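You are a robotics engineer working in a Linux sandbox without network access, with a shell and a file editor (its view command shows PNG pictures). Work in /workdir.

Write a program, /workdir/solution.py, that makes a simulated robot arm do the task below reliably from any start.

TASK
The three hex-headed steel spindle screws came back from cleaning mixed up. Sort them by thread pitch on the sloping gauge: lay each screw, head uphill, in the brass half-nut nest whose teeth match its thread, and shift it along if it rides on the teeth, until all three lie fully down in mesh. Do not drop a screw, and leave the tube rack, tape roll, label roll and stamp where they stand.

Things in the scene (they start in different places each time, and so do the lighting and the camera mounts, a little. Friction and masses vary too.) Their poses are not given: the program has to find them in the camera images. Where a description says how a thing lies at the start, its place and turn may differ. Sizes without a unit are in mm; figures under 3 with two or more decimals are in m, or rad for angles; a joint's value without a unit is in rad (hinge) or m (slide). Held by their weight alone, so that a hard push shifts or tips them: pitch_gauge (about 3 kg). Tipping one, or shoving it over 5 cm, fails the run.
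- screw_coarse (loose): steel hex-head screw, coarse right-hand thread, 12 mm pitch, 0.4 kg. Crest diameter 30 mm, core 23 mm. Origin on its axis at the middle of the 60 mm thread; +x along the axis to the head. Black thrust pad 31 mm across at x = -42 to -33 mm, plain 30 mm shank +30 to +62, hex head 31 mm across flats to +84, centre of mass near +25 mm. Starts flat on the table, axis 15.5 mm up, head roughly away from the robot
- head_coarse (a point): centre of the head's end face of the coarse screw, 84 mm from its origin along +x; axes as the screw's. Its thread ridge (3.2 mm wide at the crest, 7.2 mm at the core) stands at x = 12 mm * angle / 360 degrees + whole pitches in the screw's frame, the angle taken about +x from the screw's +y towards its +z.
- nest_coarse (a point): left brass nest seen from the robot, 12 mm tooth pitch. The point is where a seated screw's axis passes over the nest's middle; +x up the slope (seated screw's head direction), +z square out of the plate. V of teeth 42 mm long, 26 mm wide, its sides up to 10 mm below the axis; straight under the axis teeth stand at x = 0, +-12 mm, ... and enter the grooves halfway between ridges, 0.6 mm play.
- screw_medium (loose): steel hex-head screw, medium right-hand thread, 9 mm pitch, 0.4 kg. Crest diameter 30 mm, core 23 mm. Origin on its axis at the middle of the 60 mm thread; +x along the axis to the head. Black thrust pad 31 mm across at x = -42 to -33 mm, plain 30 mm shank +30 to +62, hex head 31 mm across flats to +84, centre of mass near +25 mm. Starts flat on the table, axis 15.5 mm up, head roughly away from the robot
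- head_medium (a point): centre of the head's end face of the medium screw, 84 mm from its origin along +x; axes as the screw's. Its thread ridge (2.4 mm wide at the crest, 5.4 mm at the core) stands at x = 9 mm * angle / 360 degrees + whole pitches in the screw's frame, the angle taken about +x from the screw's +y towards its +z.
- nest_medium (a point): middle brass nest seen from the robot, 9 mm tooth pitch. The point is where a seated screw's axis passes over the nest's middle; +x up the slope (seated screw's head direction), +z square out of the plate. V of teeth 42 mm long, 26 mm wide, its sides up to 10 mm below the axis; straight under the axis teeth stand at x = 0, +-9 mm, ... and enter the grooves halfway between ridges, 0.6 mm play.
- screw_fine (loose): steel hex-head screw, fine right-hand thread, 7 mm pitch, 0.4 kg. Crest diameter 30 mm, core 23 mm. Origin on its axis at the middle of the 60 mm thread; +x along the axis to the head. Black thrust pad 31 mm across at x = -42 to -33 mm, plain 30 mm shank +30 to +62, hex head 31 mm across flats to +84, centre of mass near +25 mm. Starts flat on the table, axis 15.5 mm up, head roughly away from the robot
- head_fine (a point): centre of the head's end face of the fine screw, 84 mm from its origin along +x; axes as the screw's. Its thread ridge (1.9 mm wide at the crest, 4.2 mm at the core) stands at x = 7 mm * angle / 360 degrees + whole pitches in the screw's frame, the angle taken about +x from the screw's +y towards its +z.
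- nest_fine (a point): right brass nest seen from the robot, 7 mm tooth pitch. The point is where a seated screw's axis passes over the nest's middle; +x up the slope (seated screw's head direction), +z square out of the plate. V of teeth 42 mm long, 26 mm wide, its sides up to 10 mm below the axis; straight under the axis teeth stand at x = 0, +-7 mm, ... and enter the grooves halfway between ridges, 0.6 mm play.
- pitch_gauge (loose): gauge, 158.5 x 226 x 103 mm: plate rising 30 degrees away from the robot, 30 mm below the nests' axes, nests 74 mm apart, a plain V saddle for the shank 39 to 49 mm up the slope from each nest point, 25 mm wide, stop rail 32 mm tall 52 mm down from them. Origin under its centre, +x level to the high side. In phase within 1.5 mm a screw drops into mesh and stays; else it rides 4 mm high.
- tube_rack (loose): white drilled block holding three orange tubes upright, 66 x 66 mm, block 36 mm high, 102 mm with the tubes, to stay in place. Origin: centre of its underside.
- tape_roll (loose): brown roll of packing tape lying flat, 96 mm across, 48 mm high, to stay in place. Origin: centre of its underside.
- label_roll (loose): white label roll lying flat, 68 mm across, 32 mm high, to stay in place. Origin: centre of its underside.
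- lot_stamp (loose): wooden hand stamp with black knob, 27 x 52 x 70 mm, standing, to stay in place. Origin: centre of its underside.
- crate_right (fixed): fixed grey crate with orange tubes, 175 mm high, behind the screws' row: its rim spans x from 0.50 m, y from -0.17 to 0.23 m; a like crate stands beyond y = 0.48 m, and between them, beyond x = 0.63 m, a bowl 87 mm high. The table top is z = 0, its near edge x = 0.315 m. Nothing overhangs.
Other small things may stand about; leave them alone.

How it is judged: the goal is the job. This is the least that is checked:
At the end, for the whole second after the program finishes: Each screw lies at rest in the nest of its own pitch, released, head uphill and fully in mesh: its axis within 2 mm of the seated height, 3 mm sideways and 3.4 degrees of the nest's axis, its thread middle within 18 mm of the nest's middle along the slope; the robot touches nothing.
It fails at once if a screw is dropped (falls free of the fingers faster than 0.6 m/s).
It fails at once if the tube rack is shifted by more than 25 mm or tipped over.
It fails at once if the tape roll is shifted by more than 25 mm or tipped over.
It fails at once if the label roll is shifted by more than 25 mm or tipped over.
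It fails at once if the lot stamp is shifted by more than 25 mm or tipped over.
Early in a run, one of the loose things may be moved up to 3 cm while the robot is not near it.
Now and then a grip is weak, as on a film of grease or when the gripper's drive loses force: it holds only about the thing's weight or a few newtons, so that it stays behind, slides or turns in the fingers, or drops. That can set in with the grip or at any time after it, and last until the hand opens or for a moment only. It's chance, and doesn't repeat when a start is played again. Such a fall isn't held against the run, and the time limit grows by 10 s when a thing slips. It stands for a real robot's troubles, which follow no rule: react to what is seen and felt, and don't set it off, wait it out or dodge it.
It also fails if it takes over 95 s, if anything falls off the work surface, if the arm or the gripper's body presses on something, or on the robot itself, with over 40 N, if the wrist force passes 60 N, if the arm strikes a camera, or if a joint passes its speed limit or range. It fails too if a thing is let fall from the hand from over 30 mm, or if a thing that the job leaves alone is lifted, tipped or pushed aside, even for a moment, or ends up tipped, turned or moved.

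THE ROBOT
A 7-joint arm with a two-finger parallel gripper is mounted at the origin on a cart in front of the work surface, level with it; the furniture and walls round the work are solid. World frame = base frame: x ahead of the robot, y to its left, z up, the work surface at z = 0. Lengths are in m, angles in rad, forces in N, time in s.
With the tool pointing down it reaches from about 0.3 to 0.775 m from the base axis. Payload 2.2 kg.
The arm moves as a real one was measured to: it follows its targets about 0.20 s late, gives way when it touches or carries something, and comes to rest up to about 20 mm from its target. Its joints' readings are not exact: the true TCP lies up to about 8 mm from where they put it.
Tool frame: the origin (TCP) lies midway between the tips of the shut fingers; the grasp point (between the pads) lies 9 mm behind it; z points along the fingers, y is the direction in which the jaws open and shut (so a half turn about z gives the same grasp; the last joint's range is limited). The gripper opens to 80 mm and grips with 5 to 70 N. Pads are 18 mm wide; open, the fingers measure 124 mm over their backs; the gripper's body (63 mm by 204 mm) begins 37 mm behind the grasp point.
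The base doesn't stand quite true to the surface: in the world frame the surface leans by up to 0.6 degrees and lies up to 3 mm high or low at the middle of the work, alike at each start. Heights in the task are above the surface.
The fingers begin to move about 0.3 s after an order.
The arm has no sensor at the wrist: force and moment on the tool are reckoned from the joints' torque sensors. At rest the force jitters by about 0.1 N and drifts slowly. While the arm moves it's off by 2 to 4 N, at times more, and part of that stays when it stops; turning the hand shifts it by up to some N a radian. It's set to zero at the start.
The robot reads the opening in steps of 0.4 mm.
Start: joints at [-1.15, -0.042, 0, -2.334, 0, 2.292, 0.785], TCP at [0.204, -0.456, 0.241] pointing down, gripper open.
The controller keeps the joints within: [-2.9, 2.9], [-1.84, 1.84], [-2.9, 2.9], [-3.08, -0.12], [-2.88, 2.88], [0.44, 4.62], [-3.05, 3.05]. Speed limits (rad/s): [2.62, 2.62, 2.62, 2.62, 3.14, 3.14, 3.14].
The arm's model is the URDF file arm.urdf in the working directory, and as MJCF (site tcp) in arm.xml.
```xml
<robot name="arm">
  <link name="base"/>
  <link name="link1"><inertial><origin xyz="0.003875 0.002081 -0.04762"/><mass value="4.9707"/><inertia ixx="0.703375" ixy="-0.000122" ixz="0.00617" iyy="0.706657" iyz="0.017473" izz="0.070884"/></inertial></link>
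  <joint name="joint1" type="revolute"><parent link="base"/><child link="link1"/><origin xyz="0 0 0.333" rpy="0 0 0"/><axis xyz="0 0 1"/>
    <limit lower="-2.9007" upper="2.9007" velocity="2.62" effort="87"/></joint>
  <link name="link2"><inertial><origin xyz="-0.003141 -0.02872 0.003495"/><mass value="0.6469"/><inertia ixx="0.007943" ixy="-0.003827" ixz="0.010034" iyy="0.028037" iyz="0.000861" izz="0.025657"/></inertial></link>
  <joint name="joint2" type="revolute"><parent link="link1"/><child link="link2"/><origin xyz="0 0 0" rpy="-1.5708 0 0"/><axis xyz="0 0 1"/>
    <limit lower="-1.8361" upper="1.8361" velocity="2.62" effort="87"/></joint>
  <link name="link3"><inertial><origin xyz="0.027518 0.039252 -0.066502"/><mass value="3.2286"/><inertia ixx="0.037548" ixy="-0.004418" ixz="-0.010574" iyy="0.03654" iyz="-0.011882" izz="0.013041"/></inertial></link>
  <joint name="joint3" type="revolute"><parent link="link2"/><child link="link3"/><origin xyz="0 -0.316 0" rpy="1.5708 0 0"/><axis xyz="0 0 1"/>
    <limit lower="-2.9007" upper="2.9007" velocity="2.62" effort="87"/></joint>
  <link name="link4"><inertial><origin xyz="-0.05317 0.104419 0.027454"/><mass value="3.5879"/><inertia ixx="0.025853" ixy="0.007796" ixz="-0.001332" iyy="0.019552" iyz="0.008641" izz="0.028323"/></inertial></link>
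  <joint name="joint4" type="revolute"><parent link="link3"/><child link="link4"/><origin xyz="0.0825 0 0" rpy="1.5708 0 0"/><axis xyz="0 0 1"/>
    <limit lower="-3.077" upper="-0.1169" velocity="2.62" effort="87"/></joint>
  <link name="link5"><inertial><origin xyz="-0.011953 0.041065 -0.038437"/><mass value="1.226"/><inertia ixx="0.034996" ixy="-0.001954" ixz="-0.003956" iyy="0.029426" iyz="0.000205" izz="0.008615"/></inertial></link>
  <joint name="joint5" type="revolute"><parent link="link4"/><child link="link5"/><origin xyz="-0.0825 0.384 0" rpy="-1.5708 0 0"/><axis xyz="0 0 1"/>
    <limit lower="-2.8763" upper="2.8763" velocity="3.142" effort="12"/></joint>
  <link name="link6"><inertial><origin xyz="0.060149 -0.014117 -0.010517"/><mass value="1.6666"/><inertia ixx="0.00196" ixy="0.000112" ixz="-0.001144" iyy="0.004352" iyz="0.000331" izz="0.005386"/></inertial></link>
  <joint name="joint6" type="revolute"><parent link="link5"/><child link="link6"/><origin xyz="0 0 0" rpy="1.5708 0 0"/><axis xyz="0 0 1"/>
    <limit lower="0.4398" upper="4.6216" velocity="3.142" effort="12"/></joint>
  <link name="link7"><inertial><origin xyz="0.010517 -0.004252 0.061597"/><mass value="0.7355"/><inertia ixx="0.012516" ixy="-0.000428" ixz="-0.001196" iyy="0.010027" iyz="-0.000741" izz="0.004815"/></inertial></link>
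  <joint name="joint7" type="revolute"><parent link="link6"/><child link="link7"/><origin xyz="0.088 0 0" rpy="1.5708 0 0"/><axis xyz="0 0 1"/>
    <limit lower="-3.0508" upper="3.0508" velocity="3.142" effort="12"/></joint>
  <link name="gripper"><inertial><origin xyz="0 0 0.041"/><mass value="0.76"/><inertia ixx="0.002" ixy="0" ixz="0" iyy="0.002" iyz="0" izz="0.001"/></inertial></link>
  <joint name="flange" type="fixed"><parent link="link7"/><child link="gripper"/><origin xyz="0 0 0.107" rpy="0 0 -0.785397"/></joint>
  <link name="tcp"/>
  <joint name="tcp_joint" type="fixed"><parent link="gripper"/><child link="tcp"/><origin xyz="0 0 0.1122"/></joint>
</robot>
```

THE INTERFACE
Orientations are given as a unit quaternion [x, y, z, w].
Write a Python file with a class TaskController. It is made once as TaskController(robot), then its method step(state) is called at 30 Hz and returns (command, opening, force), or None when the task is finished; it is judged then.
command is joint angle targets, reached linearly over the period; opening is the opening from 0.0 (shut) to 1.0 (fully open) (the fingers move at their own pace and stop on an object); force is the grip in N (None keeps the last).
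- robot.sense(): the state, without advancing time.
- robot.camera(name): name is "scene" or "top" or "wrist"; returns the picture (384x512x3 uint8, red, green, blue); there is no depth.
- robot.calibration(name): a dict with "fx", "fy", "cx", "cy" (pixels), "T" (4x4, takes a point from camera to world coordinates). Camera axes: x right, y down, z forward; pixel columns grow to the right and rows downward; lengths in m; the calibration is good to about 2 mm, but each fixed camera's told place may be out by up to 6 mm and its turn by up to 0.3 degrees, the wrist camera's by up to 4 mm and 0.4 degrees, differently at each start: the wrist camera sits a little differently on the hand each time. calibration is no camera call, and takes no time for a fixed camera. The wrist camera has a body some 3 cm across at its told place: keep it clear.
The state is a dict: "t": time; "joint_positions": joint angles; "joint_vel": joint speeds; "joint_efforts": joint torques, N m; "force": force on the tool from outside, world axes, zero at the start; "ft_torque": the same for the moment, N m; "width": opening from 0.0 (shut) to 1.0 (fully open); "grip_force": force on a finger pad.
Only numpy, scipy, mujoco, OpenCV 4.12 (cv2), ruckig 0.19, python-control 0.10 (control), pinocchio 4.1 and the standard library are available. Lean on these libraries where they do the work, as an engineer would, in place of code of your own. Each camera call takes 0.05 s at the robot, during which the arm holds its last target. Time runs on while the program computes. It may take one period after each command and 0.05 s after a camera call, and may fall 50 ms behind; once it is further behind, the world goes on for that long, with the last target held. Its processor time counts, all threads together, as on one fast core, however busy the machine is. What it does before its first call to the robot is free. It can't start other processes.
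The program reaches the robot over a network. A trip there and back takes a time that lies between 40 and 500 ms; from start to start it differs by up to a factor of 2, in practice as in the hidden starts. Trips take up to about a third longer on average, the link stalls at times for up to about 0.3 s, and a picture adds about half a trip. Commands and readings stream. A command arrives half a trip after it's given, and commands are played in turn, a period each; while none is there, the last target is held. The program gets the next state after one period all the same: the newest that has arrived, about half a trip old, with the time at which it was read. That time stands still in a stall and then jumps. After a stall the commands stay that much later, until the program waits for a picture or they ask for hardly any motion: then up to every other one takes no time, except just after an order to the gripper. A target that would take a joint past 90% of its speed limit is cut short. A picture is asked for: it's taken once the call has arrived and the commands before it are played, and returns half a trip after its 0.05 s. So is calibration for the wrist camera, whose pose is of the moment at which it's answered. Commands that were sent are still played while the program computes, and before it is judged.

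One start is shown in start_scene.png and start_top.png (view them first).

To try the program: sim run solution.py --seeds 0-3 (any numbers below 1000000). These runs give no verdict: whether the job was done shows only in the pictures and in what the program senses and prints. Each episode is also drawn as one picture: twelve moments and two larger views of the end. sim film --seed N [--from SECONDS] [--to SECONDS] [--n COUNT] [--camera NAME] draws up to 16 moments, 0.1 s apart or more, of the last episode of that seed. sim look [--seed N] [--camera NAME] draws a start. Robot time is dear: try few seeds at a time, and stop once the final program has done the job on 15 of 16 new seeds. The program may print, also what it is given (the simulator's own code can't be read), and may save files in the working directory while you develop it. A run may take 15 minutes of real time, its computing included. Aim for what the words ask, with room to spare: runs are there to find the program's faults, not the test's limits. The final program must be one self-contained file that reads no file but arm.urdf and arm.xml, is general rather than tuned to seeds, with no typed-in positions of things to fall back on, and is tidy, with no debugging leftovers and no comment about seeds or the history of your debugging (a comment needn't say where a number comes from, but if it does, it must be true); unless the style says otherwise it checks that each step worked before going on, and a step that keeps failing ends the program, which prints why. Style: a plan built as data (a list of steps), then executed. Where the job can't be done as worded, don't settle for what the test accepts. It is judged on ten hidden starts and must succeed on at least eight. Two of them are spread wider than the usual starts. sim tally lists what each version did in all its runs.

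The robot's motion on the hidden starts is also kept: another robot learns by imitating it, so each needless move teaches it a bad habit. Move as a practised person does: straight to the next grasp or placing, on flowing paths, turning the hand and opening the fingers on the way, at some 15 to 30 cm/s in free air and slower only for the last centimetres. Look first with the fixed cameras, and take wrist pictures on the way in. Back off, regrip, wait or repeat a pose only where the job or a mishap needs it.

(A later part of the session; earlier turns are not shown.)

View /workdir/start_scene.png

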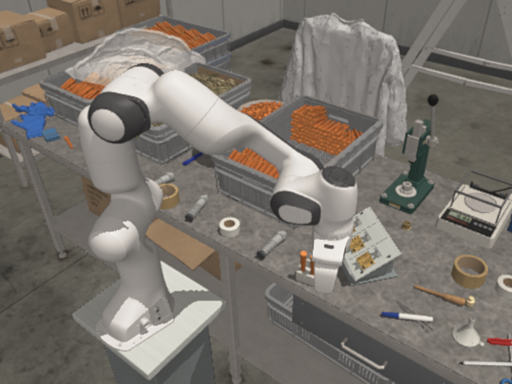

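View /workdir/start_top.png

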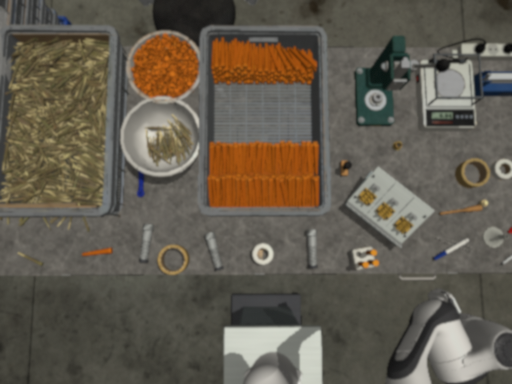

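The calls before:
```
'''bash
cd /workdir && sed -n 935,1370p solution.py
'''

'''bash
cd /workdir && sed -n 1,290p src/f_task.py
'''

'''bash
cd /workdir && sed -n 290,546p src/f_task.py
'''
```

```text
GRIP_DEPTH = 8 * MM            # the finger tips reach this far past the screw's axis
PICK_HOVER, NEST_HOVER = 60 * MM, 30 * MM
CAMERA_PLACE = np.array([77, -23, -93]) * MM      # roughly, in the tool frame
CORRIDOR_END = -0.25           # past this y the crates no longer narrow the way

# Where along the screw; the hand's lean towards the thread's end; its swing about the vertical, which leaves
# the screw aslant between the pads; and its roll about the screw.
Grasp = namedtuple("Grasp", "along lean swing roll", defaults=(0, 0))


def hold_of(grasp):
    """The tool's pose on an upright screw, leaving out the roll, which can be changed in the air."""
    return pose((grasp.along, 0, 0), (0, 0, grasp.swing)) @ turn(y=-grasp.lean) @ HAND_DOWN @ shift(z=GRIP_DEPTH)


def hand_on(screw, grasp):
    return screw @ turn(x=grasp.roll) @ hold_of(grasp)


@dataclass(eq=False)
class Screw:
    T: np.ndarray                  # pose in the world, while it is loose
    kind: str = None
    evidence: Counter = field(default_factory=Counter)     # summed thread scores of each kind
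    either_way: bool = False       # its head may be at either end of T
    shunned: list = field(default_factory=list)            # grasps on which the hand was blocked
    seat: np.ndarray = None        # pose in the gauge's frame, once it lies in its nest


@dataclass
class Scene:
    gauge: np.ndarray
    rolls: dict = field(default_factory=dict)
    tubes: np.ndarray = None
    clutter: tuple = ()
    screws: list = field(default_factory=list)
    vacant: list = field(default_factory=list)             # places where a screw was looked for in vain
    offset: tuple = (0, 0)         # from where the top camera puts things to where the hand finds them

    def nest(self, kind):
        return self.gauge @ shift(y=THREADS[kind].nest_y)

    def loose(self):
        return [screw for screw in self.screws if screw.seat is None]

    def seats(self):
        return [screw.seat for screw in self.screws if screw.seat is not None]

    def rack(self):
        """The rack's pose: its tubes stand on three corners of a square."""
        a, b = max(itertools.combinations(self.tubes, 2), key=lambda pair: np.linalg.norm(pair[0] - pair[1]))
        return pose((*(a + b) / 2, 0), (0, 0, np.arctan2(*(a - b)[::-1]) + np.pi / 4))


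class Room:
    """Distances from the hand, its load and the wrist to each thing in the scene; the target screw comes last.
    Things are grown sideways by the doubt about their place, so a distance of zero is just acceptable."""

    RANGE, COMFORT = 22 * MM, 12 * MM
    BOX, CYLINDER, CAPSULE, SPHERE, MESH = (getattr(mujoco.mjtGeom, "mjGEOM_" + name)
                                            for name in ("BOX", "CYLINDER", "CAPSULE", "SPHERE", "MESH"))

    def __init__(self, scene, target, doubt=5 * MM):
        self.spec = mujoco.MjSpec.from_file("arm.xml")
        self.things = []           # (weight, shapes); touching a bystander weighs most
        self.add_robot()
        self.add_scene(scene, target, doubt)
        self.owner = np.repeat(np.arange(len(self.things)), [len(shapes) for _, shapes in self.things])
        self.weights = np.array([weight for weight, _ in self.things])
        for _, shapes in self.things:
            for kind, T, size in shapes:
                self.spec.worldbody.add_geom(type=kind, size=size, pos=T[:3, 3], quat=quaternion(T),
                                             contype=0, conaffinity=1)
        self.model = self.spec.compile()
        self.data = mujoco.MjData(self.model)

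    def add_robot(self):
        hand, load = (self.spec.worldbody.add_body() for _ in range(2))
        hand.add_freejoint(), load.add_freejoint()

        def part(body, **shape):
            body.add_geom(contype=1, conaffinity=0, margin=self.RANGE, **shape)

        def rod(body, kind, a, b, radius):
            part(body, type=kind, fromto=np.r_[a, b] * MM, size=(radius * MM, 0, 0))

        hulls = finger_shapes(OPENING) + [
            np.r_[grid([-19, 19], [-102, 102], [-46]), grid([-24, 24], [-103, 103], [-112])] * MM,   # gripper body
            grid([-22, 22], [0, 92], [-112, -158]) * MM]                                            # cable socket
        for i, hull in enumerate(hulls):
            self.spec.add_mesh(name=f"hull{i}", uservert=hull.ravel())
            part(hand, type=self.MESH, meshname=f"hull{i}")
        rod(hand, self.CYLINDER, (0, 0, -112), (0, 0, -275), 46)
        rod(hand, self.CAPSULE, (50, -23, -100), (77, -23, -93), 21)                                # camera
        rod(load, self.CYLINDER, (-42, 0, 0), (84, 0, 0), 17)
        rod(self.spec.body("link5"), self.CAPSULE, (0, -5, 0), (0, 78, 0), 55)
        rod(self.spec.body("link5"), self.CAPSULE, (0, 85, -40), (0, 30, -200), 45)

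    def add_scene(self, scene, target, doubt):
        def box(T, low, high, grow=doubt):
            return self.BOX, T @ shift(*np.add(low, high) / 2), np.subtract(high, low) / 2 + (grow, grow, 0)

        def post(xy, radius, height):
            return self.CYLINDER, seen @ shift(*xy, height / 2), (radius + doubt, height / 2, 0)

        seen = shift(*scene.offset)
        self.things += [(1, [box(np.eye(4), *corners, 3 * MM)]) for corners in FIXTURES]
        self.things += [(2, [post(xy, *ROLLS[name])]) for name, xy in scene.rolls.items()]
        if scene.tubes is not None:
            self.things.append((2, [box(seen @ scene.rack(), *np.array([[-33, -33, 0], [33, 33, 36]]) * MM)]))
            self.things.append((3, [post(xy, 9 * MM, TUBE_TOP + MM) for xy in scene.tubes]))
        self.things.append((2, [post(xy, 4 * MM, 20 * MM) for xy in scene.clutter]))
        self.things += [(1, [box(scene.gauge, *np.array(corners) * MM, 2 * MM)]) for corners in (
            ((-60, -113, -70), (96, 113, -30)), ((-60, -113, -30), (-52, 113, 2)))]               # plate, rail
        self.nests = len(self.things)
        self.things.append((1, [box(scene.nest(kind), *np.array(corners) * MM, MM) for kind in THREADS for corners in (
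            ((-21, -13, -30), (21, 13, -10)), ((-21, -25, -30), (21, 25, -22)), ((39, -13, -30), (49, 13, -10)))]))
        others = [seen @ screw.T for screw in scene.loose() if screw is not target]
        for T in others + [scene.gauge @ seat for seat in scene.seats()] + [target.T]:
            self.things.append((0.5, [(self.CYLINDER, T @ pose((21 * MM, 0, 0), (0, np.pi / 2, 0)),
                                       (17 * MM, 63 * MM, 0))]))

    def gaps(self, hand, load=None, joints=None, mind_target=False):
        self.data.qpos[:7] = 0 if joints is None else joints
        for state, T in zip(self.data.qpos[7:].reshape(2, 7), (hand, load)):
            state[:3], state[3:] = ((0, 0, 2), (1, 0, 0, 0)) if T is None else (T[:3, 3], quaternion(T))
        mujoco.mj_kinematics(self.model, self.data)
        mujoco.mj_collision(self.model, self.data)
        gaps = np.full(len(self.things), self.RANGE)
        if self.data.ncon:
            np.minimum.at(gaps, self.owner[self.data.contact.geom.min(1)], self.data.contact.dist)
        if not mind_target:
            gaps[-1] = self.RANGE
        return gaps

    def crowding(self, gaps):
        """Zero with comfortable room, growing as it shrinks, and steeply once it is used up."""
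        return self.weights @ (0.5 * np.maximum(1 - gaps / self.COMFORT, 0) ** 2 + np.maximum(-gaps, 0) / (2 * MM))


def cheapest(options, extra_cost, limit=np.inf):
    """Among (cost, option) pairs sorted by cost, the least cost below `limit` with extra_cost(option, budget)
    added, and its option."""
    best = limit, None
    for cost, option in options:
        if cost >= best[0]:
            break
        total = cost + extra_cost(option, best[0] - cost)
        if total < best[0]:
            best = total, option
    return best


def ranked_grasps(places, leans):
    """Grasps in order of preference: `places` (mm: cost) on the screw, the hand upright and square to it."""
    return sorted((places[along] + 0.2 * (lean / 20) ** 2 + 0.1 * abs(roll) / 6 + 0.8 * abs(swing) / 18,
                   Grasp(along * MM, lean * DEG, swing * DEG, roll * DEG))
                  for along, lean, swing, roll in grid(list(places), leans, [0, -9, 9, -18, 18], [0, -6, 6]))


CARRYING_GRASPS = ranked_grasps({27: 0, 17: 0.12, 39: 0.1, 7: 0.35, 51: 0.3, 72: 0.7}, [-25, -12, 0, 10, 18, 25])
PULLING_GRASPS = ranked_grasps({27: 0, 7: 0.05, 51: 0.05, -8: 0.2, -22: 0.25, -35: 0.3, -43: 0.5},
                               [-25, -12, 0, 12, 22, 33])
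NEST_ROLLS = [(0.1 * abs(roll / 12) ** 3, roll * DEG) for roll in (0, 6, -6, 11, -11, 15, 19)]
REGRASP_COST = 1.5

# The shape of a path: the greatest x along the crates; the height of its first and last part; how near the ends
# it reaches these; a sideways offset before the goal; and how long its way out and its way in are.
Arc = namedtuple("Arc", "limit rise fall inset aside out back", defaults=(1, 0, 0, 0, 0, 1, 1))
HEIGHTS = [0, 0.02, 0.04, 0.06, 0.09, 0.12, 0.16]
ARC_CHOICES = {"limit": [1, 0.47, 0.435, 0.4, 0.37], "rise": HEIGHTS, "fall": HEIGHTS, "inset": [0, 0.07],
               "aside": [0, -0.03, 0.03], "out": [1, 1.8, 2.8], "back": [1, 1.8, 2.8]}


class Planner:
    """Chooses grasps and paths for one screw."""

    def __init__(self, arm, scene, screw):
        self.arm, self.scene, self.screw = arm, scene, screw
        self.room = Room(scene, screw)
        self.nest_costs = {}

    def reach_cost(self, hand):
        q = self.arm.posture(hand)
        missed = np.abs(pose_error(hand, self.arm.fk(q))).max() > MM
        near_limit = max(0, 0.2 - np.minimum(q - Arm.LOW, Arm.HIGH - q).min())
        return 100 * missed + 5 * near_limit + 0.5 * (q[6] > 1.5) + \
            self.room.crowding(self.room.gaps(None, joints=q))

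    def pick_cost(self, T, grasp, budget):
        hand = hand_on(T, grasp)
        gaps = self.room.gaps(hand)
        for back in (PICK_HOVER, PICK_HOVER / 2):
            if self.room.crowding(gaps) < budget:
                gaps = np.minimum(gaps, self.room.gaps(hand @ shift(z=-back)))
        return self.room.crowding(gaps) + 2 * self.screw.shunned.count(grasp[:2])

    def nest_roll(self, hold):
        """The cost of laying the screw down with this hold, and the best roll of the hand about the screw."""
        def cost(roll, budget):
            hand = self.scene.nest(self.screw.kind) @ pose((2 * MM, 0, 0), (roll, 0, 0)) @ hold
            gaps = np.minimum(self.room.gaps(hand), self.room.gaps(shift(z=NEST_HOVER) @ hand))
            gaps[self.room.nests] = Room.RANGE
            return self.room.crowding(gaps)
        total, roll = cheapest(NEST_ROLLS, cost)
        return total + self.reach_cost(self.scene.nest(self.screw.kind) @ turn(x=roll) @ hold), roll

    def nest_cost(self, grasp):
        if self.screw.kind and grasp[:3] not in self.nest_costs:
            self.nest_costs[grasp[:3]] = self.nest_roll(hold_of(grasp))[0]
        return self.nest_costs.get(grasp[:3], 0)

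    def grasp(self, options=CARRYING_GRASPS, limit=np.inf):
        """The cost and the best of `options`; a carrying grasp must also suit the screw's nest."""
        T = upright(self.screw.T)

        def cost(grasp, budget):
            carrying = options is CARRYING_GRASPS
            if carrying and self.nest_costs.get(grasp[:3], 0) >= budget:
                return np.inf
            total = self.pick_cost(T, grasp, budget)
            if total < budget and carrying:
                total += self.nest_cost(grasp)
            return total + (self.reach_cost(hand_on(T, grasp)) if total < budget else 0)
        return cheapest(options, cost, limit)

    def viewpoint(self, grasp):
        """A tool pose on the way to the grasp from which the camera sees the thread nearly side on."""
        T = upright(self.screw.T)
        options = []
        for lean, along, back in grid([grasp.lean, min(grasp.lean, 10 * DEG), 0], [grasp.along, 27 * MM],
                                      PICK_HOVER + np.array([0, 0.025, 0.05, 0.08, 0.11])):
            hand = hand_on(T, grasp._replace(lean=lean, along=along)) @ shift(z=-back)
            eye = apply(inv(T) @ hand, CAMERA_PLACE) + (15 * MM, 0, 0)
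            slant = abs(np.arctan2(eye[0], eye[2]))
            options.append((max(slant - 22 * DEG, 0) / (25 * DEG) + 3 * back + 0.3 * abs(lean - grasp.lean) +
                            3 * abs(along - grasp.along), hand))
        final = hand_on(T, grasp) @ shift(z=-25 * MM)

        def crowding(hand, _):
            way = twist(inv(hand) @ final)
            gaps = [self.room.gaps(hand @ pose(u * way[:3], u * way[3:])) for u in (0, 0.25, 0.5, 0.75)]
            return self.room.crowding(np.min(gaps, 0))
        return cheapest(sorted(options, key=lambda option: option[0]), crowding)[1]

    def free_places(self, T, reach):
        """Poses on the table near T, with the cost of going there and of picking the screw up again; best first."""
        plain = [(cost + self.nest_cost(grasp), grasp) for cost, grasp in CARRYING_GRASPS
                 if not (grasp.roll or grasp.swing) and grasp.lean > -20 * DEG]
        plain = sorted(plain)[:5] + [option for option in plain if option[1][:2] == (17 * MM, 25 * DEG)]
        places = []
        yaws = {heading(T), heading(T) - 0.4, heading(T) + 0.4} if abs(heading(T)) < 1 else {0, heading(T)}
        for x, y, yaw in grid(np.arange(0.39, 0.56, 0.02), T[1, 3] + span(reach, 0.025), list(yaws)):
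            goal = lying(x, y, yaw)
            if self.room.gaps(None, goal).min() > 8 * MM:
                cost = cheapest(plain, lambda grasp, budget: self.pick_cost(goal, grasp, budget), 12)[0]
                places.append((cost + 2 * np.linalg.norm((goal - T)[:2, 3]) + 0.2 * abs(yaw - heading(T)), goal))
        return sorted(places, key=lambda place: place[0])

    def relocation(self, limit):
        """A grasp, a better place for the screw, and how high to lift it on the way; None if too costly."""
        T = upright(self.screw.T)
        places = self.free_places(T, 0.2)
        grasps = {}
        for cost, grasp in PULLING_GRASPS:
            least = grasps.get(grasp[:2], (limit,))[0]
            if cost < least and (cost := cost + self.pick_cost(T, grasp, least - cost)) < least:
                grasps[grasp[:2]] = cost, grasp
        options = sorted(((a + b, (grasp, goal)) for a, grasp in sorted(grasps.values())[:6] for b, goal in places[:60]),
                         key=lambda option: option[0])
        lifts = {}

        def cost(option, budget):
            grasp, goal = option
            hold = hand_on(np.eye(4), grasp)
            total = self.pick_cost(goal, grasp, budget)
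            if total >= budget:
                return np.inf
            allowed = np.minimum(np.minimum(*(self.room.gaps(S @ hold, S) for S in (T, goal))) - 3 * MM, 3 * MM)
            for lift in (12 * MM, 65 * MM) if grasp.along > 0 else (12 * MM,):
                way = [pose(T[:3, 3] + u * (goal - T)[:3, 3] + (0, 0, lift * np.sqrt(np.sin(np.pi * u))),
                            (0, 0, heading(T) + u * wrap(heading(goal) - heading(T), 2 * np.pi)))
                       for u in np.linspace(0.08, 0.92, 8)]
                if all((self.room.gaps(S @ hold, S) >= allowed).all() for S in way):
                    lifts[id(option)] = lift
                    return total + 3 * lift + self.reach_cost(hand_on(T, grasp)) + self.reach_cost(goal @ hold)
            return np.inf
        best = cheapest(options, cost, limit)[1]
        return best and (*best, lifts[id(best)])

    def route(self, q, goal, leave, arrive, held=None, **pace):
        """The timed joint path on an arc that is short and has room to spare. It sets off along the vector
        `leave` and comes in from the direction of `arrive`."""
        start = self.arm.fk(q)
        across = goal[:3, 3] + arrive - start[:3, 3] - leave
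        length = sum(map(np.linalg.norm, (leave, across, arrive))) + MM
        move = Move(self.arm, q, self.arm.posture(goal), min(0.5 * np.linalg.norm(leave) / length, 0.3),
                    1 - min(0.6 * np.linalg.norm(arrive) / length, 0.3))

        def gaps(T):
            return self.room.gaps(T, mind_target=True) if held is None else self.room.gaps(T, T @ held)

        def vias(arc):
            a, b = start[:3, 3] + arc.out * leave, goal[:3, 3] + arc.back * arrive + (0, arc.aside, 0)
            inset = min(arc.inset / (np.linalg.norm(b - a) + MM), 0.3)
            shares = np.array([0, inset, 1 - inset, 1] if inset else [0.25, 0.75])
            middle = a + shares[:, None] * (b - a)
            middle[:, 0] = np.where(middle[:, 1] < CORRIDOR_END, middle[:, 0], np.minimum(middle[:, 0], arc.limit))
            middle[:, 2] = np.maximum(middle[:, 2], min(a[2], b[2]) + np.where(shares < 0.5, arc.rise, arc.fall))
            return [a, *middle, b]

        @functools.cache
        def cost(arc):
            """Length and height, and what the path lacks of full room; near an end, of the room at that end."""
            poses = move.poses(vias(arc))
            places = poses[:, :3, 3]
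            wanted = np.minimum(*[gap - 2 * MM + 0.12 * np.linalg.norm(places - place, axis=1)[:, None]
                                  for gap, place in ends])
            found = np.array([gaps(T) for T in poses])
            lack = np.maximum(np.minimum(wanted, Room.RANGE) - found, 0) * np.interp(found, (0, Room.RANGE), (15, 1))
            return np.linalg.norm(np.diff(places, axis=0), axis=1).sum() + 0.8 * places[:, 2].mean() + \
                lack.max(0) @ self.room.weights

        ends = [(gaps(T), T[:3, 3]) for T in (start, goal)]
        far = np.linalg.norm(across[:2]) > 0.12
        arc = Arc(limit=0.435, rise=0.09, fall=0.09, inset=0.07) if far else Arc()
        for name in ("limit", "rise", "fall", "out", "back", "aside" if far else "back", "inset", "limit", "rise", "fall"):
            arc = min((arc._replace(**{name: value}) for value in ARC_CHOICES[name]), key=cost)
        return move.timed(vias(arc), **pace)

# ---------------------------------------------------------------- driving the robot

class Driver:
    """Streams joint targets and takes pictures. Its generators yield once for each control period."""

    def __init__(self, robot):
        self.arm = Arm()
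        self.robot = robot
        self.state = robot.sense()
        self.q = self.joints()                                # where the arm should be now
        self.slip = np.array([0, 1, 0, -1, 0, 0, 0.0])        # which way each joint's friction acts, -1 to 1
        self.trim = np.zeros(7)
        self.force = np.zeros(3)                              # the tool's force on the world: now, and wanted
        self.wanted_force = np.zeros(3)
        self.opening, self.grip = 80 * MM, 20.0
        self.target = self.q
        self.usual_force = np.zeros(3)
        self.trail = deque([self.q], 35)                      # the last stretch of motion
        self.lens = robot.calibration("wrist")
        self.mount = inv(Arm.TABLE @ self.arm.fk(robot.sense()["joint_positions"])) @ self.lens["T"]

    def update(self, state):
        self.state = state
        self.usual_force += 0.03 * (state["force"] - self.usual_force)

    def bumped(self):
        """The force reading wanders as the arm moves, so only a quick rise counts."""
        return np.linalg.norm(self.state["force"] - self.usual_force) > 14

    def command(self):
        return self.target - Arm.JOINT_OFFSETS, self.opening / (80 * MM), self.grip

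    def joints(self):
        return self.state["joint_positions"] + Arm.JOINT_OFFSETS

    def tool(self):
        """Where the tool should be now."""
        return self.arm.fk(self.q)

    def sensed_tool(self):
        return self.arm.fk(self.joints())

    def width(self):
        return self.state["width"] * 80 * MM

    def follow(self, joints, watch=None):
        """Run through joint angles, one set for each period. If watch(seconds left) names a trouble, brake
        along the path and return that trouble."""
        padded = np.r_[joints[:1], joints, joints[-1:]]
        for i, q in enumerate(joints):
            trouble = watch and watch((len(joints) - i) * DT)
            if trouble:
                ticks = i + np.r_[0, np.cumsum(1 - smoothstep(np.arange(1, 11) / 10))]
                yield from self.follow(np.array([np.interp(ticks, np.arange(len(joints)), j) for j in joints.T]).T)
                return trouble
            before, after = padded[i], padded[i + 2]
            if i == 0:
                before = 2 * q - after
            self.trail.append(q)
            self.advance(q, (after - before) / (2 * DT), (after - 2 * q + before) / DT ** 2, after - q)
            yield
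        return None

    def advance(self, q, speed, acceleration, ahead):
        self.q = q
        self.slip = np.clip(self.slip + np.clip(ahead / 0.0004, -0.6, 0.6), -1, 1)
        self.force += 0.3 * (self.wanted_force - self.force)
        self.target = self.arm.target(q, speed, acceleration, self.slip, self.force, self.trim)

    def hold(self, seconds, until=None):
        for _ in range(round(seconds / DT)):
            if until and until():
                return True
            self.advance(self.q, *np.zeros((3, 7)))
            yield
        return False

    def step_to(self, goal, vias=(), watch=None, **pace):
        """A short move that keeps the arm's posture."""
        move = Move(self.arm, self.q, self.arm.nearby(goal, self.q))
        return (yield from self.follow(move.timed(vias, **pace), watch))

    def look(self, touching=False):
        """A wrist picture at rest. Motion goes on from where the arm really is."""
        yield from self.hold(2 * DT)
        image = self.robot.camera("wrist")
        self.state = self.robot.sense()
        q = self.joints()
        lag = self.arm.servo(q)[2] @ (self.q - q)
        self.trim = np.zeros(7) if touching else np.clip(self.trim + lag, -0.4, 0.4)
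        self.q = q
        return WristView(image, self.lens, self.tool(), self.mount, self.width())

    def wrist_view_row(self, tool, point):
        """The picture row in which the wrist camera would see a point."""
        _, y, z = apply(inv(tool @ self.mount), point)
        return self.lens["cy"] + self.lens["fy"] * y / z

    def look_down(self):
        calibration = self.robot.calibration("top")
        view = View(self.robot.camera("top"), calibration, inv(Arm.TABLE) @ calibration["T"])
        return TopView(view, self.arm.spheres(self.q))


# ---------------------------------------------------------------- the job
```

```text

# ---------------------------------------------------------------- the job

FETCH = ["approach", "identify", "make_room", "grasp", "check_grip"]
LAY = ["carry", "seat", "release"]
PLAN = ["survey", *FETCH, *LAY, *FETCH, *LAY, *FETCH, *LAY, "withdraw"]

# After a mishap, these steps replace what was left to do for the current screw.
REMEDIES = {
    "layout unclear": ["survey"],
    "screw not seen": ["find_screw", *FETCH, *LAY],
    "screw moved": [*FETCH, *LAY],
    "hand blocked": ["back_off", *FETCH, *LAY],
    "no grip": ["let_go", *FETCH, *LAY],
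    "weak grip": ["let_go", "grip", "check_grip", *LAY],
    "screw left behind": ["let_go", *FETCH, *LAY],
    "screw fell": ["let_go", "find_screw", *FETCH, *LAY],
    "screw slipped": ["check_hold", *LAY],
    "load blocked": ["back_off", "check_hold", *LAY],
    "poor hold": ["put_down", *FETCH, *LAY],
    "gauge not seen": ["find_gauge", *LAY],
    "not in mesh": ["grip", "seat", "release"],
    "fell into mesh": ["accept"],
}
ATTEMPTS = 4                   # of one step with one screw

GRIP_FORCE = 68.0
UP = np.array([0, 0, 1.0])
WEIGHT = 9.81 * SCREW_MASS * Arm.MASS_SCALE * UP
SEATED_Z = -1.2 * MM           # height over its nest point at which the camera measures a screw in mesh


class Mishap(Exception):
    """Its first argument is a key of REMEDIES."""


def roll_of(T):
    return np.arctan2(T[2, 1], T[1, 1])


def nearest_to_pads(held):
    """The point of a held screw's axis that is nearest to the middle of the pads, in the tool frame."""
    return held[:3, 3] + held[:3, 0] * (held[:3, 0] @ ((0, 0, -GRIP_DEPTH) - held[:3, 3]))


def mesh_shift(thread, roll):
    """How far up the slope from the nest's middle a screw turned by `roll` has its grooves over the teeth."""
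    return 1.5 * MM + wrap(thread.pitch * (roll / (2 * np.pi) - 0.25) - 1.5 * MM, thread.pitch)


def in_mesh(lie, tolerance=2 * MM):
    """Whether a screw at the pose `lie` in its nest's frame is fully down, head uphill."""
    return lie[2, 3] < SEATED_Z + tolerance and abs(lie[1, 3]) < 2.5 * MM and abs(lie[0, 3]) < 15 * MM and \
        lie[0, 0] > np.cos(2.8 * DEG)


class TaskController:

    def __init__(self, robot):
        self.driver = Driver(robot)
        self.arm = self.driver.arm
        self.scene = None
        self.gauge_seen = False    # by the wrist camera
        self.step_back = 0.0       # how much farther back than usual the gauge is looked at
        self.screw = None          # the one being worked on
        self.planner = None
        self.chosen = None         # the grasp for it
        self.held = None           # its pose in the tool frame, while it is gripped
        self.leave = np.zeros(3)   # the way out from where the hand is
        self.job = self.execute(PLAN)

    def step(self, state):
        self.driver.update(state)
        return self.driver.command() if next(self.job, "finished") is None else None

    def execute(self, plan):
        agenda, failures = list(plan), Counter()
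        while agenda:
            name = agenda[0]
            try:
                yield from getattr(self, name)() or ()
                del agenda[0]
            except Mishap as mishap:
                reason = mishap.args[0]
                print(f"{self.driver.state['t']:.1f} s, step {name}: {reason}")
                failures[name, self.screw] += 1
                if failures[name, self.screw] >= ATTEMPTS or reason not in REMEDIES:
                    print(f"Giving up at step {name}: {reason}.")
                    return
                agenda[:agenda.index("release") + 1 if self.screw else 1] = REMEDIES[reason]
        print("All three screws lie in mesh.")

    # -- looking at the table

    def survey(self):
        """Calibrate the wrist camera on the fingers, and find everything with the top camera."""
        driver = self.driver
        error = (yield from driver.look()).mount_error()
        if error is not None:
            driver.mount = inv(error) @ driver.mount
        top = driver.look_down()
        gauge = top.gauge()
        if gauge is None:
            raise Mishap("layout unclear")
        self.scene = scene = Scene(gauge)
        row = (top.XY[..., 0] < 0.58) & (np.abs(top.XY[..., 1]) < 0.56) & self.free_table(top)
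        scene.tubes = top.tubes(row)
        row &= self.free_table(top)
        scene.rolls = {name: xy for name in ROLLS if (xy := top.roll(name, row)) is not None}
        free = self.free_table(top)
        scene.clutter = top.clutter(free)
        found = top.screws(free, 5, swing=70 * DEG, near=(top.XY[..., 0] < 0.64) & (top.XY[..., 1] > gauge[1, 3]))
        scene.screws = [Screw(T) for _, T in found[:3]]
        if len(found) < 3:
            raise Mishap("layout unclear")

    def free_table(self, top):
        """The part of the top camera's chart on which neither the gauge, the rack nor a roll stands."""
        scene = self.scene
        taken = [(xy, ROLLS[name][0] + 8 * MM) for name, xy in scene.rolls.items()]
        if scene.tubes is not None:
            taken += [(scene.rack()[:2, 3], 44 * MM)] + [(xy, 30 * MM) for xy in scene.tubes]
        local = apply(inv(scene.gauge), np.dstack([top.XY, np.full(top.XY.shape[:2], 60 * MM)]))
        return np.all([box_distance(local, (-0.066, -0.122, -1), (0.115, 0.122, 1)) > 0] +
                      [top.distance(xy) > radius for xy, radius in taken], 0)

    def refresh(self):
        """Things may have been moved: find again those that the arm does not hide from the top camera."""
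        scene, top = self.scene, self.driver.look_down()
        if not self.gauge_seen and top.sees(scene.gauge[:2, 3], 0.1, NEST_HEIGHT):
            gauge = top.gauge()
            scene.gauge = scene.gauge if gauge is None else gauge
        for name, xy in scene.rolls.items():
            if top.sees(xy, ROLLS[name][0] + 10 * MM, ROLLS[name][1]):
                found = top.roll(name, top.distance(xy) < 45 * MM)
                scene.rolls[name] = xy if found is None else found
        if scene.tubes is not None and top.sees(scene.rack()[:2, 3], 45 * MM, TUBE_TOP):
            found = top.tubes(top.distance(scene.rack()[:2, 3]) < 75 * MM)
            scene.tubes = scene.tubes if found is None else found
        for screw in scene.loose():
            ends = screw_ends(screw.T)[:, :2]
            if screw is not self.screw and all(top.sees(end, 25 * MM, PAD_R) for end in ends):
                near = top.distance(ends.mean(0)) < 40 * MM
                for score, T in top.screws(self.free_table(top), 1, heading(screw.T), 10 * DEG, near):
                    screw.T = T if score > SCREW_SCORE else screw.T
        return top

    # -- moving

    def replan(self):
        self.planner = Planner(self.arm, self.scene, self.screw)

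    def travel(self, goal, arrive, watch=None, **pace):
        driver = self.driver
        joints = self.planner.route(driver.q, goal, self.leave, arrive, self.held, **pace)
        self.leave = np.zeros(3)
        if not pace.get("gentle_end"):
            driver.trim = np.zeros(7)
        trouble = yield from driver.follow(joints, watch or (lambda _: driver.bumped() and "hand blocked"))
        if trouble:
            raise Mishap(trouble)

    def empty_hand(self):
        """What became of the screw, if the fingers have closed on nothing."""
        if self.driver.width() > 24 * MM:
            return None
        now = self.driver.sensed_tool() @ self.held
        if on_table(self.screw.T) and now[2, 3] < 0.1 and np.linalg.norm((now - self.screw.T)[:2, 3]) < 30 * MM:
            return "screw left behind"
        self.screw.T = now
        return "screw fell"

    def firm(self):
        return self.driver.state["grip_force"] > 0.6 * GRIP_FORCE

    def load_watch(self, slips=True):
        """A watch for moves with the screw in hand."""
        driver = self.driver
        width, firm = driver.width(), self.firm()

        def watch(_):
            slipped = slips and (abs(driver.width() - width) > MM or firm and not self.firm())
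            return self.empty_hand() or slipped and "screw slipped" or driver.bumped() and "load blocked"
        return watch

    def back_off(self):
        if self.held is None:
            self.driver.opening = OPENING
        yield from self.driver.step_to(self.arm.fk(self.driver.trail[0]))

    def withdraw(self):
        yield from self.driver.step_to(shift(*1.5 * self.leave) @ self.driver.tool(), gentle_start=True)

    # -- picking up

    def next_screw(self):
        """The screw that is easiest to reach, even if something near it should yet be moved."""
        def difficulty(screw):
            cost, grasp = Planner(self.arm, self.scene, screw).grasp(limit=1.6)
            hand = hand_on(screw.T, grasp or Grasp(27 * MM, 0))
            room = Room(self.scene, screw, doubt=30 * MM)
            return 1.5 * cost + min(room.crowding(room.gaps(hand)), 20) / 20 + \
                0.2 * np.linalg.norm((hand - self.driver.tool())[:3, 3])
        loose = self.scene.loose()
        return min(loose, key=difficulty) if len(loose) > 1 else loose[0]

    def approach(self):
        """Go to where the wrist camera has a good view of the screw."""
        self.screw = self.screw or self.next_screw()
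        self.replan()
        grasp = self.planner.grasp(limit=2.5)[1] or self.planner.grasp(PULLING_GRASPS)[1]
        viewpoint = self.planner.viewpoint(grasp)
        self.driver.opening = OPENING
        distance = np.linalg.norm((viewpoint - self.driver.tool())[:2, 3])
        yield from self.travel(viewpoint, -viewpoint[:3, 2] * 25 * MM * smoothstep(distance / 0.2))

    def other_screws(self):
        """Shapes that cover the screws not being worked on."""
        return screw_shapes(*(screw.T if screw.seat is None else self.scene.gauge @ screw.seat
                              for screw in self.scene.screws if screw is not self.screw))

    def try_threads(self, view, T):
        """Fits of a screw at T with each thread that is not yet in a nest."""
        done = {screw.kind for screw in self.scene.screws if screw.seat is not None}
        sigma = ON_TABLE if on_table(T) and self.held is None else ANYWHERE
        return {kind: view.fit_thread(T, THREADS[kind], sigma) for kind in THREADS if kind not in done}

    def weigh_threads(self, fits):
        screw = self.screw
        screw.evidence.update({kind: fit.thread_score for kind, fit in fits.items()})
        screw.kind = max(fits, key=screw.evidence.get)
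        return fits[screw.kind]

    def best_sighting(self, view, searches):
        """The thread fits for the best screw found by the searches (pose, reach, swing); stops at a good one."""
        best, merit = None, -1
        for T, reach, swing in searches:
            fits = self.try_threads(view, view.find_screw(T, self.other_screws(), reach, swing))
            if (new := max(map(ScrewFit.merit, fits.values()))) > merit:
                best, merit = fits, new
            if merit >= GOOD_MERIT:
                break
        return best

    def identify(self):
        """Measure the screw's pose, pitch and thread phase."""
        screw = self.screw
        view = yield from self.driver.look()
        expected = lying(*screw.T[:2, 3], heading(screw.T)) if on_table(screw.T) else upright(screw.T)
        ways = [expected, end_for_end(expected)] if screw.either_way else [expected]
        areas = [(0, 12, 8), (0, 42, 16), (-27, 15, 12), (27, 15, 12)]       # offset sideways, reach, swing
        fits = self.best_sighting(view, [(T @ shift(y=y * MM), reach * MM, swing * DEG)
                                         for y, reach, swing in areas for T in ways])
        if max(fit.support for fit in fits.values()) < SUPPORT:
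            self.scene.vacant.append(screw_ends(expected).mean(0))
            raise Mishap("screw not seen")
        first_sight = not screw.kind
        screw.T, screw.either_way = self.weigh_threads(fits).T, False
        offset = (screw.T - expected)[:2, 3]
        if first_sight and np.linalg.norm(offset) < 13 * MM:
            self.scene.offset = offset
        self.replan()

    def make_room(self):
        """If no grasp suits both the screw's place and its nest, move the screw to a better place first."""
        driver = self.driver
        cost, self.chosen = self.planner.grasp()
        relocation = cost > REGRASP_COST + 0.7 and self.planner.relocation(cost - REGRASP_COST)
        if not relocation:
            if cost > 25:
                raise Mishap("no room for the hand")
            return
        grasp, goal, lift = relocation
        yield from self.close_on(grasp)
        hand = hand_on(goal, grasp)
        vias = [T[:3, 3] + 1.33 * lift * UP for T in (driver.tool(), hand)]
        self.held, driver.wanted_force = inv(hand) @ goal, WEIGHT
        joints = Move(self.arm, driver.q, self.arm.posture(hand)).timed(vias, gentle_start=True, gentle_end=True)
        trouble = yield from driver.follow(joints, self.load_watch(slips=False))
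        if trouble:
            raise Mishap("poor hold" if trouble == "load blocked" else trouble)
        self.screw.T = goal
        yield from self.let_go()
        raise Mishap("screw moved")

    def close_on(self, grasp):
        driver = self.driver
        hand = hand_on(upright(self.screw.T), grasp)

        def watch(seconds_left):
```

```text
        def watch(seconds_left):
            if driver.bumped():
                self.screw.shunned.append(grasp[:2])
                return "hand blocked"
            if seconds_left < 0.35:
                driver.opening, driver.grip = 0, GRIP_FORCE

        yield from self.travel(hand, -hand[:3, 2] * 35 * MM, watch, gentle_end=True)
        if len(self.scene.loose()) > 1:
            self.refresh()
        yield from self.grip()

    def grip(self):
        self.driver.opening = 0
        yield from self.driver.hold(0.9, self.firm)
        if not 24 * MM < self.driver.width() < 40 * MM:
            raise Mishap("no grip")

    def measure_hold(self, view):
        """Update how the screw sits in the fingers; while its pitch is in doubt, weigh that again."""
        screw = self.screw
        fit = view.fit_held(view.tool @ self.held, THREADS[screw.kind])
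        (_, best), (_, second), *_ = screw.evidence.most_common() + [(None, -1)]
        if fit.support >= SUPPORT and (best - second < 0.15 or fit.thread_score < 0.4):
            kind, rival = screw.kind, self.weigh_threads(self.try_threads(view, fit.T))
            if kind != screw.kind or rival.support > fit.support:
                fit = rival
        if fit.support >= SUPPORT:
            self.held = inv(view.tool) @ fit.T
        return fit.support >= SUPPORT

    def grasp(self):
        yield from self.close_on(self.chosen)

    def check_grip(self):
        """Feel that the grip is firm, and measure how the screw sits in the fingers."""
        screw = self.screw
        view = yield from self.driver.look(touching=True)
        if not self.firm():
            raise Mishap("weak grip")
        held = inv(view.tool) @ screw.T
        self.held = shift(y=-nearest_to_pads(held)[1]) @ held
        if not self.measure_hold(view):
            raise Mishap("no grip")
        screw.T = view.tool @ self.held
        self.leave = -view.tool[:3, 2] * 50 * MM

    def let_go(self):
        driver = self.driver
        driver.opening, driver.wanted_force, self.held = OPENING, np.zeros(3), None
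        if driver.width() > 24 * MM:
            self.leave = -driver.tool()[:3, 2] * 35 * MM
            yield from driver.hold(1.2, lambda: driver.width() > 42 * MM)

    # -- laying down

    def meshing_pose(self):
        """The tool pose that puts the held screw in its nest, in phase with the teeth."""
        screw = upright(self.held, (0, 0, -1))
        roll = self.planner.nest_roll(inv(screw))[1]
        along = mesh_shift(THREADS[self.screw.kind], roll + roll_of(inv(screw) @ self.held))
        return self.scene.nest(self.screw.kind) @ pose((along, 0, SEATED_Z), (roll, 0, 0)) @ inv(screw)

    def lookout(self):
        """The tool pose over the nest, drawn back down the slope until the camera sees the whole nest."""
        nest, hand = self.scene.nest(self.screw.kind), self.meshing_pose()
        for back in np.arange(self.step_back, 70 * MM, 5 * MM):
            hover = shift(*(NEST_HOVER + back) * UP - back * nest[:3, 0]) @ hand
            if self.driver.wrist_view_row(hover, apply(nest, np.array([-30 * MM, 0, PLATE_Z]))) > 0:
                break
        return hover

    def carry(self):
        """Take the screw to just above its nest."""
        self.driver.wanted_force = WEIGHT
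        self.replan()
        yield from self.travel(self.lookout(), 20 * MM * UP, self.load_watch(), gentle_start=True)

    def locate_gauge(self, view, reach):
        scene = self.scene
        gauge = view.fit_gauge(scene.gauge, [] if self.held is None else [view.tool @ self.held], scene.seats(), reach)
        if gauge is not None:
            scene.gauge, self.gauge_seen = gauge, True
        return gauge is not None

    def lie(self, tool):
        """The held screw's pose in its nest's frame."""
        return inv(self.scene.nest(self.screw.kind)) @ tool @ self.held

    def seen_in_mesh(self):
        view = yield from self.driver.look(touching=True)
        seen = self.measure_hold(view)
        self.locate_gauge(view, 0)
        return seen and in_mesh(self.lie(view.tool))

    def seat(self):
        """Lay the screw in phase with the teeth; while it rides on them, shift it along."""
        driver, scene = self.driver, self.scene
        view = yield from driver.look(touching=not driver.wanted_force.any())
        self.judge_hold(view)
        if not self.locate_gauge(view, 40 * MM):
            raise Mishap("gauge not seen")
        self.replan()
        pitch = THREADS[self.screw.kind].pitch
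        nudges = [0, 0] + [side * d for d in np.arange(2.3 * MM, pitch / 2, 2.3 * MM) for side in (-1, 1)]
        heights = {}
        for nudge in nudges:
            if (yield from self.lower(nudge)) or (yield from self.seen_in_mesh()):
                return
            heights[nudge] = self.lie(driver.tool())[2, 3]
        lowest = min(heights, key=heights.get)
        if lowest != nudges[-1]:
            yield from self.lower(lowest)

    def lower(self, nudge):
        """Lay the screw down `nudge` uphill of its place in mesh; True if the joints show it to be fully down."""
        driver = self.driver
        uphill, _, normal = self.scene.gauge[:3, :3].T
        goal = shift(*nudge * uphill) @ self.meshing_pose()
        height = (driver.tool() - goal)[:3, 3] @ normal
        vias = [goal[:3, 3] + normal * max(share * height, 7 * MM) for share in (0.75, 0.4)]
        driver.wanted_force = WEIGHT
        yield from driver.step_to(goal, vias, self.load_watch(slips=False), gentle_end=True)
        driver.wanted_force = -2 * normal
        down = yield from driver.hold(0.3, lambda: in_mesh(self.lie(driver.sensed_tool())))
        if loss := self.empty_hand():
            raise Mishap(loss)
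        return down

    def release(self):
        """Open the fingers, and see that the screw stays down."""
        driver = self.driver
        driver.opening, driver.wanted_force = OPENING, -self.scene.gauge[:3, 2]
        yield from driver.hold(2 * DT)
        if len(self.scene.loose()) > 1:
            self.refresh()
        driver.wanted_force = np.zeros(3)
        yield from driver.hold(1.2, lambda: driver.width() > 38 * MM)
        meshed = yield from self.seen_in_mesh()
        self.screw.T = driver.tool() @ self.held
        if not meshed:
            raise Mishap("not in mesh")
        self.leave = 45 * MM * unit(UP + self.scene.gauge[:3, 2])
        self.accept()

    def accept(self):
        self.screw.seat = inv(self.scene.gauge) @ self.screw.T
        self.screw = self.held = None

    # -- after a mishap

    def judge_hold(self, view):
        """Raise a mishap unless the screw is still in the fingers in a way that can be laid in its nest."""
        if loss := self.empty_hand():
            raise Mishap(loss)
        before = upright(self.held, (0, 0, -1))
        if not self.measure_hold(view):
            raise Mishap("poor hold")
        after = upright(self.held, (0, 0, -1))
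        if np.abs(twist(inv(before) @ after) / ((3 * MM,) * 3 + (3 * DEG,) * 3)).max() > 1 and \
                self.planner.nest_roll(inv(after))[0] > max(4, self.planner.nest_roll(inv(before))[0] + 2):
            raise Mishap("poor hold")

    def check_hold(self):
        """After a slip: go on if the grip is firm again or the nest is near, else get the screw onto the table."""
        view = yield from self.driver.look()
        self.judge_hold(view)
        here = view.tool @ self.held
        if not self.firm() and on_table(here):
            self.screw.T = here
            raise Mishap("weak grip")
        if not self.firm() and np.linalg.norm((here - self.scene.nest(self.screw.kind))[:3, 3]) > 0.12:
            raise Mishap("poor hold")

    def put_down(self):
        """Lay the screw on a free part of the table; pressing it flat turns it back in the fingers."""
        screw, centre = upright(self.held, (0, 0, -1)), nearest_to_pads(self.held)
        lean, swing = np.arctan2(screw[2, 0], -screw[0, 0]), np.arcsin(screw[1, 0])
        grasp = Grasp(apply(inv(screw), centre)[0], np.clip(lean, -20 * DEG, 20 * DEG), -swing)
        self.replan()
        here = self.driver.tool() @ screw
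        places = self.planner.free_places(lying(here[0, 3], here[1, 3], heading(here)), 0.45)
        _, goal = cheapest(places, lambda goal, budget: self.planner.pick_cost(goal, grasp, budget))
        hand = hand_on(goal, grasp) @ shift(z=min(-centre[2] - GRIP_DEPTH, 4 * MM))
        clearance = smoothstep(np.linalg.norm((goal - here)[:2, 3]) / 0.1) * 40 * MM * UP
        self.leave = clearance * (here[2, 3] < 0.14)
        try:
            yield from self.travel(hand, clearance, self.load_watch(slips=False), gentle_end=True)
        except Mishap as mishap:
            if mishap.args[0] != "load blocked" or self.driver.tool()[2, 3] > 40 * MM:
                raise
        self.screw.T = goal
        yield from self.let_go()

    def stand_aside(self, y):
        """Move the hand along the table until the arm no longer hides the place y from the top camera."""
        here = self.driver.tool()[1, 3]
        goal_y = y - 0.36 if y > -0.05 and here < y + 0.1 else y + 0.33
        self.replan()
        yield from self.travel(pose((0.38, goal_y, 0.2), (0, 0, np.arctan2(goal_y, 0.38) / 2)) @ HAND_DOWN, np.zeros(3))

    def find_gauge(self):
        """Find the gauge again with the top camera; the wrist camera will look from farther back."""
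        self.gauge_seen, self.leave = False, 30 * MM * UP
        self.step_back = min(self.step_back + 20 * MM, 60 * MM)
        yield from self.stand_aside(self.scene.gauge[1, 3])
        self.refresh()

    def find_screw(self):
        """Look for a screw that is not where it should be; first on the gauge if it was lost over it."""
        lost = apply(inv(self.scene.gauge), self.screw.T[:3, 3])
        over_gauge = not on_table(self.screw.T) and lost[0] > -0.07 and abs(lost[1]) < 0.13
        self.driver.opening = OPENING
        yield from self.driver.hold(0.3)
        for search in (self.search_gauge, self.search_table)[::1 if over_gauge else -1]:
            if (yield from search()):
                return
        raise Mishap("screw lost")

    def search_table(self):
        """Take the best likeness of a screw in the top picture; if there is no clear one, get out of the way."""
        screw, scene = self.screw, self.scene
        for out_of_the_way in (False, True):
            top = self.refresh()
            free = self.free_table(top)
            for other in scene.loose():
                if other is not screw:
                    free &= segment_distance(top.XY, *screw_ends(other.T)[:, :2]) > 20 * MM
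            found = [(score - 0.3 * sum(np.linalg.norm(screw_ends(T).mean(0) - p) < 20 * MM for p in scene.vacant), T)
                     for score, T in top.screws(free, 5, near=(top.XY[..., 0] < 0.68) & (top.XY[..., 1] > -0.56))
                     if out_of_the_way or all(top.sees(end[:2], 10 * MM, PAD_R) for end in screw_ends(T))]
            score, T = max(found, key=lambda item: item[0], default=(0, None))
            if score > SCREW_SCORE - 0.15 * out_of_the_way:
                screw.T, screw.either_way = T, True
                return True
            if not out_of_the_way:
                yield from self.stand_aside(screw.T[1, 3])
        return False

    def search_gauge(self):
        """Look at the whole gauge with the wrist camera: along its nests and lanes, then in any direction."""
        screw, scene = self.screw, self.scene
        self.replan()
        self.leave = 30 * MM * UP
        yield from self.travel(shift(z=0.09) @ scene.gauge @ shift(y=-20 * MM) @ hold_of(Grasp(0, 0)), np.zeros(3))
        view = yield from self.driver.look()
        self.locate_gauge(view, 20 * MM)
        lanes = [(scene.gauge @ pose(np.array([-5, y, z]) * MM), 18 * MM, 12 * DEG)
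                 for y, z in ((0, 0), (74, 0), (-74, 0), (37, -13), (-37, -13))]
        across = [(scene.gauge @ turn(z=yaw), 0.11, 28 * DEG) for yaw in np.arange(6) * np.pi / 3]
        fits = self.best_sighting(view, lanes + across)
        if max(fit.support for fit in fits.values()) < SUPPORT + 0.1:
            return False
        screw.T = self.weigh_threads(fits).T
        if in_mesh(inv(scene.nest(screw.kind)) @ screw.T, 1.5 * MM):
            raise Mishap("fell into mesh")
        return True
```

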